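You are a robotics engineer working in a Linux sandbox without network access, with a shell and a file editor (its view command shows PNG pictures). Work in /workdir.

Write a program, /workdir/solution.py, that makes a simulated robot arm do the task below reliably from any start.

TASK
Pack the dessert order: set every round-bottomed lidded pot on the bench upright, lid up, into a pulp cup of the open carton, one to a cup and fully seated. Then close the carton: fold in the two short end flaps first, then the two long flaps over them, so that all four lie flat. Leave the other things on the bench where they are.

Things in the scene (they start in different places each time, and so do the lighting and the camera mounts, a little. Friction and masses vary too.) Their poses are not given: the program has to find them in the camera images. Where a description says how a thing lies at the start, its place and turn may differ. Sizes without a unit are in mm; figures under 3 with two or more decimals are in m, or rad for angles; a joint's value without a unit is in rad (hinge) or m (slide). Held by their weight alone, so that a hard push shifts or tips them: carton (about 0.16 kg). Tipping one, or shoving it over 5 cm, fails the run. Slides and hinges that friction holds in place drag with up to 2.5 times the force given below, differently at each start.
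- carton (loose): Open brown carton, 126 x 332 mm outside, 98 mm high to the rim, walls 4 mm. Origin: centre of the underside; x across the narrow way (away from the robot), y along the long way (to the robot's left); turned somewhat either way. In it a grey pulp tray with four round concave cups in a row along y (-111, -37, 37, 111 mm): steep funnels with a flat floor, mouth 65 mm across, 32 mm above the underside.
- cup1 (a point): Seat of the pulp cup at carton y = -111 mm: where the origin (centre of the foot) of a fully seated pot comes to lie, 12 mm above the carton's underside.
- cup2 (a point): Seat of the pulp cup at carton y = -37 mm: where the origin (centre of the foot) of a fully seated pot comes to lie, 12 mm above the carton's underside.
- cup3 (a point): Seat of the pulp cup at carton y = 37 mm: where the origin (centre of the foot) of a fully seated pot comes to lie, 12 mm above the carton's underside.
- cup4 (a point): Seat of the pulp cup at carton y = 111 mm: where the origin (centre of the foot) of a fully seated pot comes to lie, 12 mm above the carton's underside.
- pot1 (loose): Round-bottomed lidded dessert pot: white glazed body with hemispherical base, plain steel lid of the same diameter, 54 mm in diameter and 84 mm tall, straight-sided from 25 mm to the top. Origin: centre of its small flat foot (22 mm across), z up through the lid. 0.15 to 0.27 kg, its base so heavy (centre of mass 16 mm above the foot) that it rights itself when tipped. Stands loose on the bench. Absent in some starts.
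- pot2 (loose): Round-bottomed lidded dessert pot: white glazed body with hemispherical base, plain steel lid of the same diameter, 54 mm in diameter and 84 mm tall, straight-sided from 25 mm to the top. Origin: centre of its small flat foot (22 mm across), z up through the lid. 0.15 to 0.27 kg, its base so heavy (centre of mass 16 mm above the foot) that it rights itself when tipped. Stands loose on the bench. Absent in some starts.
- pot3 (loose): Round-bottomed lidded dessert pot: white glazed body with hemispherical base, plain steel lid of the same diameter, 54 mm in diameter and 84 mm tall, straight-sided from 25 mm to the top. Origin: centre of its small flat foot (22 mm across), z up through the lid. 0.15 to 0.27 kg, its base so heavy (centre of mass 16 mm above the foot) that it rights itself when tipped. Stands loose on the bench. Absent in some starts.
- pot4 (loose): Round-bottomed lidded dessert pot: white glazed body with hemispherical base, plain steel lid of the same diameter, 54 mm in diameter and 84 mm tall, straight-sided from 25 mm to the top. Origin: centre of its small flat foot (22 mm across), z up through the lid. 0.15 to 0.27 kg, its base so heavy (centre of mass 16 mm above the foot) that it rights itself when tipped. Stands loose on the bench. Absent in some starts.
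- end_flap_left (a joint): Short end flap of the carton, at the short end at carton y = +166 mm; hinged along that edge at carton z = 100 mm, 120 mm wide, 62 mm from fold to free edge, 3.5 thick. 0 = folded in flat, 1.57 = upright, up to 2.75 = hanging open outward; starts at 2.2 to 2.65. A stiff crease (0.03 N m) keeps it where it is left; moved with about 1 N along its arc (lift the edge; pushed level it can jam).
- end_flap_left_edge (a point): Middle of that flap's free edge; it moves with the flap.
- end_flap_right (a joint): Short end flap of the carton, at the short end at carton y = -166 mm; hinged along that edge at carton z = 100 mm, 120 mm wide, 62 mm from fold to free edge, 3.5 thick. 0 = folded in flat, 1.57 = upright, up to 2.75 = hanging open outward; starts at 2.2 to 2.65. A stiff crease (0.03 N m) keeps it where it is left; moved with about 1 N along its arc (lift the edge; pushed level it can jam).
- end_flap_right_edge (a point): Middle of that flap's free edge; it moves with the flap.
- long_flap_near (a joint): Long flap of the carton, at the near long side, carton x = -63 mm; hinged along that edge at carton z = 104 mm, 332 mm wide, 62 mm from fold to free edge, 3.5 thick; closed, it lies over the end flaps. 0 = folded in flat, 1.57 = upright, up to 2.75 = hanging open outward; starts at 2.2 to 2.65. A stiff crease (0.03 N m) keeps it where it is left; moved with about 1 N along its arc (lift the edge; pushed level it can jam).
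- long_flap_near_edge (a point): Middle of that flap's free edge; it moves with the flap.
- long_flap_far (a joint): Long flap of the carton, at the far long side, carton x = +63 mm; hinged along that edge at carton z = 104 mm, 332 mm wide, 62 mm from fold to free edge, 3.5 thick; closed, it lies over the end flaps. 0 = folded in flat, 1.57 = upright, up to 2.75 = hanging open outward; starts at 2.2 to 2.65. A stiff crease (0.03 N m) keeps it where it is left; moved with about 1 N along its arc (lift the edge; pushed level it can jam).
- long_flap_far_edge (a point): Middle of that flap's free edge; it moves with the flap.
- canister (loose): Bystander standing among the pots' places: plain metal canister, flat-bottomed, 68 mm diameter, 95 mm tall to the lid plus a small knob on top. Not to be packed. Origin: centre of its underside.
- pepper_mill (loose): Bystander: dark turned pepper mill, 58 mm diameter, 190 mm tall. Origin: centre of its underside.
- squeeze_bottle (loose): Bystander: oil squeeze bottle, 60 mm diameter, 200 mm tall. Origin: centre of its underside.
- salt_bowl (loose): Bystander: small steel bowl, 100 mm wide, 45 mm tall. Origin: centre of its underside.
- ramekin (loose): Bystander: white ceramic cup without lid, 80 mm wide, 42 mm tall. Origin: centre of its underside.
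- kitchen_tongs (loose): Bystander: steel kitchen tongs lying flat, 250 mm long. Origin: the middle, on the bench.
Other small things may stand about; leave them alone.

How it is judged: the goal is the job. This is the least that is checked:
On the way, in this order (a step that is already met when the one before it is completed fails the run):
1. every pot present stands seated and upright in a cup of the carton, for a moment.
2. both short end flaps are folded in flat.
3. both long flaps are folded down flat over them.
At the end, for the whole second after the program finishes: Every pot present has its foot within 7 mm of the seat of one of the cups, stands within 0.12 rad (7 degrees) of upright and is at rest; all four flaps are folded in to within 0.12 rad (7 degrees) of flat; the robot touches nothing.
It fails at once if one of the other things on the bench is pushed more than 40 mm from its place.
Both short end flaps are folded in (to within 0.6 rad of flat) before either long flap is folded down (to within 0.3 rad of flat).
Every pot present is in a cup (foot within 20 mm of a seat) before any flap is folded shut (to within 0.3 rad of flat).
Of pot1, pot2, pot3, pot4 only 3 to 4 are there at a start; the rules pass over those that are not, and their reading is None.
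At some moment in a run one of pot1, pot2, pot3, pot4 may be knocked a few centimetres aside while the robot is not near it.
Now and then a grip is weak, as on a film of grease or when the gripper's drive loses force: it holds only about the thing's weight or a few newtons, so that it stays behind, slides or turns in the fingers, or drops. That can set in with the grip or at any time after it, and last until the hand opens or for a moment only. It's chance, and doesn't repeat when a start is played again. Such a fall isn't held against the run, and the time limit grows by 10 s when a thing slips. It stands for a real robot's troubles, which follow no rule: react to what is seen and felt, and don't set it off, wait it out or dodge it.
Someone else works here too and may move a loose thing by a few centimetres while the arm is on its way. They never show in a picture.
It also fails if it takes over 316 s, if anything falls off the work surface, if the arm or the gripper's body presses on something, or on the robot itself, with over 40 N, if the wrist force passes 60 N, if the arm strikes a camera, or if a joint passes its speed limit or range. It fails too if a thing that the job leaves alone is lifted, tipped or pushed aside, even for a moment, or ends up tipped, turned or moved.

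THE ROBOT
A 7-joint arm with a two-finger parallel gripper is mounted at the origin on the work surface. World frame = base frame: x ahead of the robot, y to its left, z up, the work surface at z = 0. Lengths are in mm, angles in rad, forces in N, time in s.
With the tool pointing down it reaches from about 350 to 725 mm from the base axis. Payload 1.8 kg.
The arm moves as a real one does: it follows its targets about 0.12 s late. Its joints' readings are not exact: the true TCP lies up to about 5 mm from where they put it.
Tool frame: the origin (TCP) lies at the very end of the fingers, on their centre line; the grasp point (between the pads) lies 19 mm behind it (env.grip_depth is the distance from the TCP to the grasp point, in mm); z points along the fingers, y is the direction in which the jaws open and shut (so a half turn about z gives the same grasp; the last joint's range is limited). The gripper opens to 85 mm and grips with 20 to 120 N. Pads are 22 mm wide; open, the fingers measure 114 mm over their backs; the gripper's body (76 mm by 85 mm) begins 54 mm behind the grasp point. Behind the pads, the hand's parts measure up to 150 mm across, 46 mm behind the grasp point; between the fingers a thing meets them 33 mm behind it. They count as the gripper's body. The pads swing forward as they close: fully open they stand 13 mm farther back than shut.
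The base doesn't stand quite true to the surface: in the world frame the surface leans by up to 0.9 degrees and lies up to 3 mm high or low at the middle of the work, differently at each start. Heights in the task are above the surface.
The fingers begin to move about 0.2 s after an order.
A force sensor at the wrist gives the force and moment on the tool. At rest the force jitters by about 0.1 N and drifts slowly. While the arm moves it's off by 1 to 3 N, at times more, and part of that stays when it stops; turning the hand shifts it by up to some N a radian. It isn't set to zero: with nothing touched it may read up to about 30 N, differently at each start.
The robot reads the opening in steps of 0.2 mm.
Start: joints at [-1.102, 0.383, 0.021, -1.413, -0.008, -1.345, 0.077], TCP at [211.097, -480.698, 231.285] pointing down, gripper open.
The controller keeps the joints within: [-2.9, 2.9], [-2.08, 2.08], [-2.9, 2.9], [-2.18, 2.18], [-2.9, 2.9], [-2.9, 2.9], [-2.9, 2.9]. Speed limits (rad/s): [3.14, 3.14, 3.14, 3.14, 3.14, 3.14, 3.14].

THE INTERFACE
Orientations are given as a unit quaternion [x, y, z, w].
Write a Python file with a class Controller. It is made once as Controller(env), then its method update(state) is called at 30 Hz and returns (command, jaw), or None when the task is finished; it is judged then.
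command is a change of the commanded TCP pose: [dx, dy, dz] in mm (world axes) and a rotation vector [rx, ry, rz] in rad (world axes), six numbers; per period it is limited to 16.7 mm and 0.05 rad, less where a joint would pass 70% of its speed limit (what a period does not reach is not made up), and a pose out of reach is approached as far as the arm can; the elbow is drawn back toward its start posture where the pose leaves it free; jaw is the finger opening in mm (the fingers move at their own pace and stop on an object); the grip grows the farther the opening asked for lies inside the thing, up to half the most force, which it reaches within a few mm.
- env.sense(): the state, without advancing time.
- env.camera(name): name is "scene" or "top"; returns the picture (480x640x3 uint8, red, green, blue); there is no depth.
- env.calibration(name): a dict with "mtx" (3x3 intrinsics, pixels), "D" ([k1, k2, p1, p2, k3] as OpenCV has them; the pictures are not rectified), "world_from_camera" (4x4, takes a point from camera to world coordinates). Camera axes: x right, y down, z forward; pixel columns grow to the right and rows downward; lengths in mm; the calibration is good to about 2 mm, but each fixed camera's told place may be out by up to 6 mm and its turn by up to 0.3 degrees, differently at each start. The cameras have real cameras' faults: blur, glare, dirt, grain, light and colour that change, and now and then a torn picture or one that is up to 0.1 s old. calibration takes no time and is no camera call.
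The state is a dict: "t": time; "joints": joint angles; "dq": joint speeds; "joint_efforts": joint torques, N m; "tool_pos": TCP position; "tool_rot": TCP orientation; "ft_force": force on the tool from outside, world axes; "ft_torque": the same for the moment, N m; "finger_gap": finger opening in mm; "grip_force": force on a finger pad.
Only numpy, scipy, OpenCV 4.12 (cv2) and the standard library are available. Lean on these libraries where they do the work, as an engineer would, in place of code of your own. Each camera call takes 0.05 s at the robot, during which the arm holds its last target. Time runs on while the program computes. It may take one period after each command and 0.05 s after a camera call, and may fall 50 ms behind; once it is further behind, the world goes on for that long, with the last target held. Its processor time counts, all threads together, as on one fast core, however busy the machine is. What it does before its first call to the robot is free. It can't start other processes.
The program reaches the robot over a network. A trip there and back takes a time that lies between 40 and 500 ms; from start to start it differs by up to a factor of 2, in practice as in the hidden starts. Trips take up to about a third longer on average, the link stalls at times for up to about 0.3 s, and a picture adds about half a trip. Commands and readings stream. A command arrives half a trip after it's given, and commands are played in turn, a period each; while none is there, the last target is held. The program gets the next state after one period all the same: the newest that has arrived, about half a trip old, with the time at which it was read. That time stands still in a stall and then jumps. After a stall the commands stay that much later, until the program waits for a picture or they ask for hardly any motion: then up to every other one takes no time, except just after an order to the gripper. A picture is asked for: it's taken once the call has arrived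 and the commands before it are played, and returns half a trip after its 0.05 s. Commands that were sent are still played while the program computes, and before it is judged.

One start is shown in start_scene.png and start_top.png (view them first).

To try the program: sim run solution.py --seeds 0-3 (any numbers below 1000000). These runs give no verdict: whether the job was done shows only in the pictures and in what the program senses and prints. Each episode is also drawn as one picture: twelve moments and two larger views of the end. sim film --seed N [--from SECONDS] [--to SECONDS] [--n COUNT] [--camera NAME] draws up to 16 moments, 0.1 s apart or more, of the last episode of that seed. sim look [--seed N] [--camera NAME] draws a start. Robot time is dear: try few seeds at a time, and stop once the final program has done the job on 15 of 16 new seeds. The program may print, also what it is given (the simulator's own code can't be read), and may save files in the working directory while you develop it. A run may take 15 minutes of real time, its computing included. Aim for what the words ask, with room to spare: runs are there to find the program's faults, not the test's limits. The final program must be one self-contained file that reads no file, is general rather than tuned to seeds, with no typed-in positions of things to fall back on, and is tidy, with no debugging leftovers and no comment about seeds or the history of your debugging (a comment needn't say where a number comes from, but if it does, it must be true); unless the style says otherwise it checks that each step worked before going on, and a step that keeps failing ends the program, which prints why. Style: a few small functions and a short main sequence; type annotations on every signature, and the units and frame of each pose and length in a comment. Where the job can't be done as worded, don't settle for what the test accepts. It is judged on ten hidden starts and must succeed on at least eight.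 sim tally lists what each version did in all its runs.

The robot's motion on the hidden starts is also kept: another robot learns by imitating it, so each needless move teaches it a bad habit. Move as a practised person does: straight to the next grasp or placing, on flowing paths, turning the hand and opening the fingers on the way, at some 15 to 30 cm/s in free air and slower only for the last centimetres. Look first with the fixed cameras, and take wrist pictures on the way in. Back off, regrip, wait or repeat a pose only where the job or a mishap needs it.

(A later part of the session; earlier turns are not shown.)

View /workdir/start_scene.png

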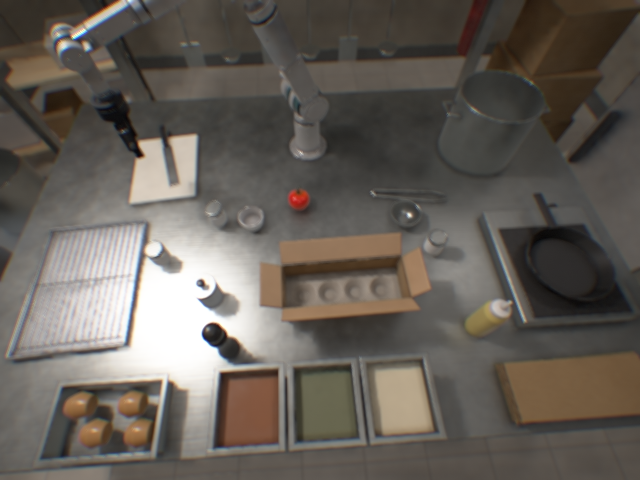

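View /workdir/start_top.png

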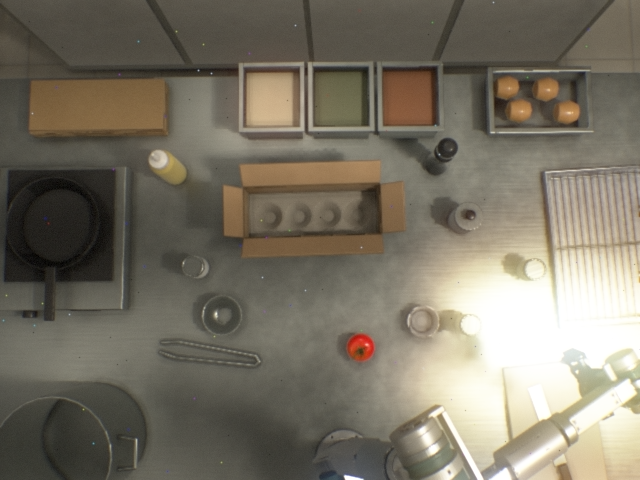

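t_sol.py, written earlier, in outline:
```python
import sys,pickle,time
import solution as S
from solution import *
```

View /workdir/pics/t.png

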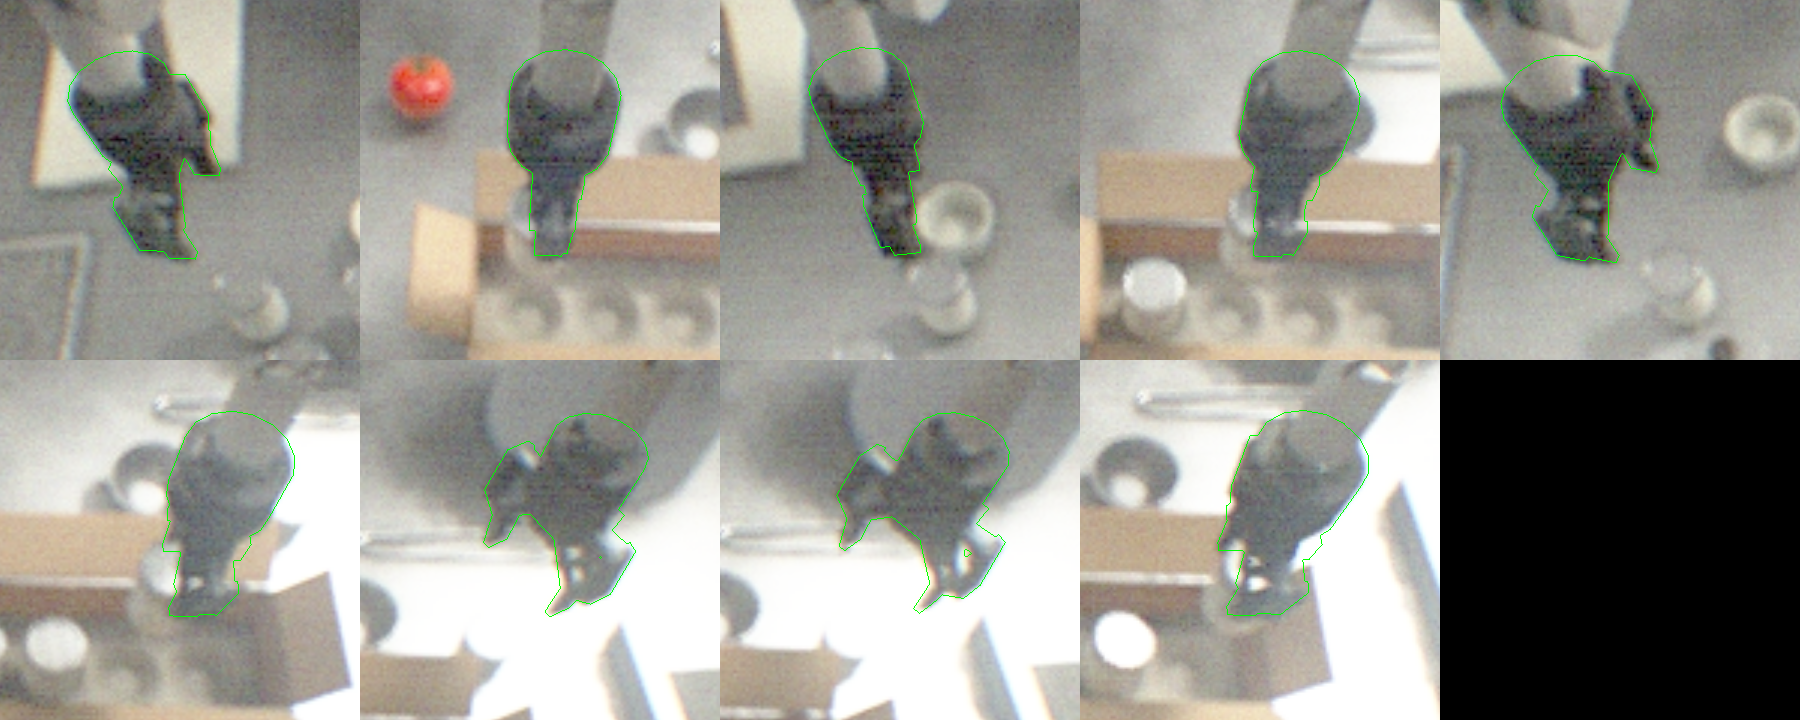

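```bash
cd /workdir; cat > t_scale.py <<'E'
from t_sol import *
np.set_printoptions(precision=1)
D={}
for s in range(60):
    d,views,carton,share,by,pots,T=start(s)
    hiding = list(carton.faces()[:4]) + [thing.solid() for thing in by]
    sc=Plan(views[1],hiding,2.6); o=[]
    for p in pots:
        lids=p.foot+84*UP+grid((-14,-14),(14.1,14.1),1).reshape(-1,3)
        m=sc.pot_match(lids).sum(0); i=m.argmax(); o.append((round(p.foot[1]),(lids[i]-p.foot)[:2].round().astype(int).tolist(),round(float(m[i]),1)))
    pose=np.array([211.1,-480.7,231.3,-1.148,0])
    print(s,'cy',round(carton.pos[1]),'sh',d['cal_scene']['world_from_camera'][:3,3]-views[1].camera.pos,sorted(o),'hand',hand_offset(views[0],pose,85)[:2],hand_offset(views[1],pose,85)[:2])
E
python3 t_scale.py
```

```text
0 cy 167 sh [-13.2  -4.3   2.2] [(-340, [13, 1], 1.0), (-280, [11, 1], 1.1), (-215, [10, 2], 1.2), (382, [-3, 7], 1.0)] hand [5.8 1.1] [-5.3 -5.4]
1 cy 12 sh [  5.1 -10.7  -4.3] [(-286, [-2, 0], 1.5), (-231, [1, 5], 1.1), (321, [-1, 2], 1.5)] hand [-2.5  8.2] [-17.    1.4]
2 cy 62 sh [-8.7  3.   2.6] [(-335, [-3, 1], 1.5), (-299, [4, 0], 1.6), (-238, [6, 2], 1.5), (-223, [14, 5], 1.5)] hand [ 9.9 -0.9] [ 7.7 -0.8]
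3 cy 74 sh [-0.7  4.7  2.6] [(-486, [14, 6], 1.3), (-350, [-5, 1], 1.4), (386, [14, -5], 1.4)] hand [ 4.8 -6.7] [-1.9 -8.8]
4 cy 108 sh [-1.2  1.7  2.7] [(-477, [7, 2], 0.9), (-398, [7, -1], 1.3), (-287, [1, -14], 0.9), (-245, [4, 3], 1.5)] hand [-5.3  1.4] [-12.7  -9.9]
5 cy 99 sh [-1.2 -2.1 -1.7] [(-389, [4, 1], 0.9), (-335, [11, 0], 1.2), (-225, [7, 1], 0.9), (352, [4, 2], 0.9)] hand [0.7 4. ] [-16.7 -11.8]
6 cy 149 sh [1.9 4.1 0.1] [(-328, [4, 3], 1.1), (-285, [9, 5], 1.1), (265, [-1, 11], 0.6)] hand [-1.3 -5.4] [-10.  -11.9]
7 cy 214 sh [-2.8  3.3  6.9] [(-304, [14, -1], 1.6), (-277, [11, 3], 1.7), (-187, [9, 1], 1.5), (346, [-3, 1], 0.4)] hand [ 4.5 -1.3] [1.2 0.2]
8 cy 184 sh [ 3.7  0.8 -2.4] [(-472, [4, -1], 1.2), (-370, [0, 0], 1.2), (-238, [-6, -3], 1.5), (364, [-13, -2], 0.3)] hand [ 1.4 -5.5] [-15.9 -12.6]
9 cy -49 sh [-9.8 -0.3  1.8] [(-326, [12, 6], 1.6), (-307, [11, 1], 1.3), (-250, [4, 6], 1.5), (403, [-4, 9], 1.4)] hand [4.7 1.1] [-0.1 -1.7]
10 cy -25 sh [1.1 2.9 0.5] [(-285, [5, 3], 1.2), (-284, [4, 3], 1.4), (400, [0, 3], 1.3)] hand [-2.7 -1.4] [-19.3 -11.4]
11 cy 129 sh [ 2.4 -1.8 -3.8] [(-457, [5, 1], 1.7), (-357, [5, 0], 1.6), (-348, [-9, 0], 1.5), (270, [-4, -10], 0.7)] hand [-4.  -4.5] [-23.1 -16.1]
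12 cy 46 sh [-0.6 -4.5 -0.8] [(-338, [2, -7], 1.3), (-311, [4, 1], 1.4), (-253, [2, 6], 1.6), (299, [8, 3], 1.2)] hand [2.  4.7] [-7.6 -0.2]
13 cy 84 sh [-6.7 -1.3  2.1] [(-443, [8, 5], 1.5), (-292, [10, 6], 1.6), (382, [6, -6], 1.2)] hand [4.7 1.2] [-13.9  -6.6]
14 cy 184 sh [ 0.8 -0.8  2.4] [(-388, [9, 2], 1.2), (-217, [8, 7], 1.1), (467, [14, -10], 1.2)] hand [2.7 0.7] [-8.9 -3.6]
15 cy 85 sh [ 1.  -3.5  0.3] [(-414, [-2, -4], 1.4), (-320, [13, 1], 1.4), (-316, [6, 10], 1.5)] hand [2.6 2.6] [-8.1  3.1]
16 cy 149 sh [ 3.9  8.4 -0.9] [(-288, [-5, 2], 1.4), (-222, [6, 3], 1.3), (-154, [7, 5], 1.2)] hand [-4.1 -5.8] [-9.8 -7.1]
17 cy 53 sh [ 5.3 -7.  -3.9] [(-342, [-2, -6], 1.5), (-329, [8, 0], 1.4), (314, [8, 3], 1.4)] hand [-2.1  5.3] [-15.1  -2.1]
18 cy 215 sh [ 0.   0.2 -0.3] [(-369, [1, -12], 1.3), (-340, [4, 3], 1.6), (-169, [-1, 1], 1.5), (455, [-4, -1], 1.2)] hand [5.2 4.6] [-1.1  2.2]
19 cy 119 sh [-7.9 -4.5  4.1] [(-377, [0, 0], 1.2), (-311, [9, 2], 1.4), (-168, [2, -1], 1.5), (262, [-8, 4], 0.8)] hand [9.8 5.7] [-13.3  -4.7]
20 cy 110 sh [-0.1  3.4 -1.7] [(-413, [-11, -8], 1.5), (-364, [0, 1], 1.8), (-189, [-5, -5], 1.5), (356, [-1, 1], 1.1)] hand [  2.6 -10.5] [-20. -19.]
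21 cy 137 sh [-5.4 -6.8  6.2] [(-372, [8, 5], 1.7), (-327, [7, 2], 1.6), (-310, [-7, -10], 1.5), (-205, [7, 5], 1.6)] hand [4.7 3.2] [-0.9  1.5]
22 cy 146 sh [-1.5  4.1  1.8] [(-470, [8, 11], 1.5), (-350, [-7, -8], 1.6), (-307, [5, 11], 1.7), (290, [3, -4], 1.1)] hand [-2.  -4.5] [-13.5  -7.9]
23 cy 99 sh [-4.2  5.   4.3] [(-335, [9, 4], 1.6), (-266, [9, 10], 1.5), (302, [0, 13], 0.9)] hand [ 2.1 -3.5] [ 3.9 -0.7]
24 cy 141 sh [ 0.8 -6.2 -1.4] [(-391, [5, -4], 1.3), (-170, [11, 0], 1.7), (426, [9, -7], 1.1)] hand [1.1 7.9] [-16.3  -3. ]
25 cy 128 sh [ 5.9 -2.6  0.9] [(-387, [3, 1], 1.6), (-290, [4, 8], 1.4), (-219, [6, 1], 1.4)] hand [-2.1 -2.6] [-18.6  -5.3]
26 cy 120 sh [ 5.4  5.2 -6. ] [(-434, [9, 0], 1.6), (-335, [9, -3], 1.5), (-233, [7, -3], 1.4), (482, [-4, -1], 1.4)] hand [-6.1  3.4] [-25.5 -14.7]
27 cy 70 sh [-2.4  5.9  3.2] [(-464, [13, 9], 1.6), (-320, [10, 6], 1.6), (-237, [10, 4], 1.7), (401, [1, 4], 1.5)] hand [ 9.4 -4.8] [ 7.9 -1.4]
28 cy 137 sh [ 2.1 -0.6  4.1] [(-342, [7, 7], 1.6), (-337, [6, 5], 1.7), (-332, [6, 9], 1.6), (-182, [-2, 0], 1.5)] hand [3.3 3.3] [-11.    1.4]
29 cy 134 sh [ 5.5 -2.8 -2.1] [(-422, [2, 3], 1.5), (-367, [2, -2], 1.6), (-284, [1, 0], 1.6), (-167, [5, 0], 1.5)] hand [ 1.9 -3.4] [-12.4  -8.3]
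30 cy 55 sh [ 4.5  2.7 -2.7] [(-397, [4, -1], 1.4), (-302, [-3, 2], 1.5), (-253, [1, -4], 1.4), (-205, [6, 0], 1.5)] hand [-0.  -1.3] [-25.6 -13.4]
31 cy 91 sh [-11.8  -1.4   3.3] [(-433, [11, -3], 1.6), (-227, [-1, -3], 1.1), (413, [-6, 1], 1.5)] hand [11.2  1.1] [ 5.5 -5.6]
32 cy 126 sh [ -5.3 -10.7   1.4] [(-403, [6, -3], 1.5), (-382, [2, 3], 1.4), (-331, [8, 6], 1.5)] hand [1.5 6.6] [-22.3  -4.6]
33 cy -33 sh [-2.  -1.5 -0.2] [(-432, [3, 5], 1.5), (-360, [-3, 7], 1.5), (-354, [6, 1], 1.5)] hand [-2.6 -2.7] [-13.6  -5.9]
34 cy 97 sh [3.2 3.2 3.8] [(-428, [8, 3], 1.2), (-314, [9, 2], 1.2), (-307, [9, 2], 1.3), (379, [11, -9], 1.1)] hand [ 2.8 -5.5] [-12.2 -15. ]
35 cy 18 sh [-2.9 -5.3 -2.2] [(-264, [4, -1], 1.6), (-200, [5, 1], 1.7), (376, [7, -2], 1.4)] hand [ 1.3 -2. ] [-13.8 -10.5]
36 cy 13 sh [1.2 4.6 2.4] [(-398, [9, 5], 1.6), (-221, [9, 6], 1.4), (308, [-3, 3], 1.5)] hand [-2.  -6.8] [-8.2 -4.5]
37 cy -3 sh [ 0.1  2.1 -1.5] [(-352, [7, -6], 1.5), (-269, [-6, -2], 1.4), (473, [14, -6], 1.2)] hand [ 6.4 -3.7] [-7.  -4.3]
38 cy 83 sh [-5.9 -8.6  3.3] [(-328, [9, 1], 1.5), (-304, [3, 7], 1.6), (-206, [9, -4], 1.4), (328, [10, 0], 1.3)] hand [8.5 3.9] [-2.6 -1.4]
39 cy 117 sh [4.2 5.  3.8] [(-355, [14, 5], 1.4), (-310, [4, -1], 1.4), (-222, [-1, -1], 1.3)] hand [ 4.6 -4.3] [-5.6 -5.1]
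40 cy 44 sh [ 7.1  8.2 -2.4] [(-293, [8, 1], 1.6), (-290, [-5, -9], 1.3), (-210, [11, 3], 1.6), (287, [6, 4], 1.2)] hand [-7.3 -3.1] [-13.6 -10.5]
41 cy 101 sh [ 2.6 -4.   2.1] [(-420, [1, 4], 1.6), (-330, [7, 1], 1.6), (-234, [7, 0], 1.5)] hand [-3.3  2.1] [-18.8  -5.6]
42 cy -1 sh [0.3 1.6 4.5] [(-458, [11, 3], 1.5), (-326, [7, 2], 1.6), (-307, [4, -1], 1.6), (314, [-4, 6], 1.5)] hand [ 3.4 -3.4] [-4.  -6.5]
43 cy 46 sh [-1.8  1.2 -0.3] [(-395, [0, -9], 1.3), (-365, [-2, -9], 1.3), (-268, [-3, -9], 1.4), (476, [8, -5], 1.6)] hand [ 1.3 -0.7] [-5.5 -4.5]
44 cy -21 sh [ 1.5 -1.3  2.5] [(-290, [2, -6], 1.3), (-250, [14, 0], 0.8), (347, [11, 0], 1.3)] hand [7.9 0.9] [ 5.4 -0.3]
45 cy 76 sh [-11.2   3.9   2.6] [(-358, [0, -5], 0.6), (-308, [11, 2], 0.8), (-202, [5, 7], 0.9)] hand [ 5.2 -8.8] [ -8.5 -16.6]
46 cy 41 sh [-1.7  2.  -1.2] [(-388, [-3, -10], 1.4), (-286, [-5, -2], 1.3), (355, [13, 3], 1.3)] hand [ 3.3 -2.8] [-7.6 -9.7]
47 cy 107 sh [-4.3 -9.1  3.7] [(-364, [2, -7], 1.5), (-302, [5, 11], 1.7), (-299, [9, 2], 1.5), (-258, [13, 0], 1.6)] hand [6.1 5.7] [2.9 4.9]
48 cy 174 sh [-2.4  1.8 -0.4] [(-397, [5, 2], 0.8), (-394, [4, 2], 0.8), (371, [1, 6], 0.5)] hand [ 5.3 -4.7] [-18.2 -21.3]
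49 cy 197 sh [-2.3  2.7  5.3] [(-300, [14, 7], 1.1), (-298, [14, 3], 1.3), (-198, [13, -1], 1.5), (443, [-8, 3], 0.9)] hand [0.  0.7] [ 0.1 -2.6]
50 cy 119 sh [4.  8.8 0.1] [(-385, [4, -4], 1.6), (-263, [-4, -7], 1.5), (-202, [-3, 0], 1.5), (458, [-2, 1], 1.2)] hand [-5.2 -9.7] [-29.8 -21.2]
51 cy 46 sh [ -7.8 -11.2  -0.3] [(-401, [8, 2], 1.3), (-324, [10, 1], 1.2), (-197, [11, 9], 0.8)] hand [1.3 8.2] [-4.7  0.8]
52 cy 86 sh [-1.8  8.8  1.1] [(-462, [7, 12], 1.6), (-329, [3, 5], 1.4), (347, [4, -6], 1.4)] hand [ 3.2 -7.6] [-14.8 -12.6]
53 cy 187 sh [ 3.9 10.4  3.4] [(-424, [2, 0], 1.0), (-336, [0, 2], 1.2), (-304, [6, 4], 1.1), (442, [-6, 0], 1.0)] hand [ 1.2 -6.2] [-7.4 -9.9]
54 cy 161 sh [-3.5  1.8  2.2] [(-379, [10, 10], 1.3), (-263, [5, -7], 1.2), (476, [2, -2], 1.5)] hand [ 7.3 -5.7] [-8.5 -5.8]
55 cy -7 sh [ 5.2 -4.7 -3.7] [(-378, [10, 2], 1.4), (-346, [9, -3], 1.3), (-290, [4, -2], 1.3), (359, [8, -4], 1.1)] hand [-8.8  1.5] [-31.9 -18.3]
56 cy 67 sh [-2.2  6.6 -2.7] [(-394, [8, 2], 1.4), (-323, [6, 2], 1.4), (-202, [-6, -3], 1.4), (356, [11, -2], 1.5)] hand [ 3.2 -6.3] [ -5.5 -12.7]
57 cy 115 sh [-8.8 -5.  -0.6] [(-419, [-3, -7], 1.5), (-305, [6, 5], 1.7), (-214, [8, 5], 1.5), (303, [10, -2], 1.1)] hand [5.2 2.4] [-10.9  -5. ]
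58 cy 170 sh [-4.8  1.3  2.3] [(-421, [5, 3], 1.5), (-341, [4, 4], 1.6), (435, [9, -4], 1.6)] hand [ 6.5 -2.7] [-15.1 -12.6]
59 cy 139 sh [-6.1  0.2  6.6] [(-410, [9, 8], 1.5), (-298, [7, 10], 1.4), (-194, [1, -11], 1.6), (404, [11, -4], 1.4)] hand [ 0.1 -8.1] [-4.9 -9.5]
```

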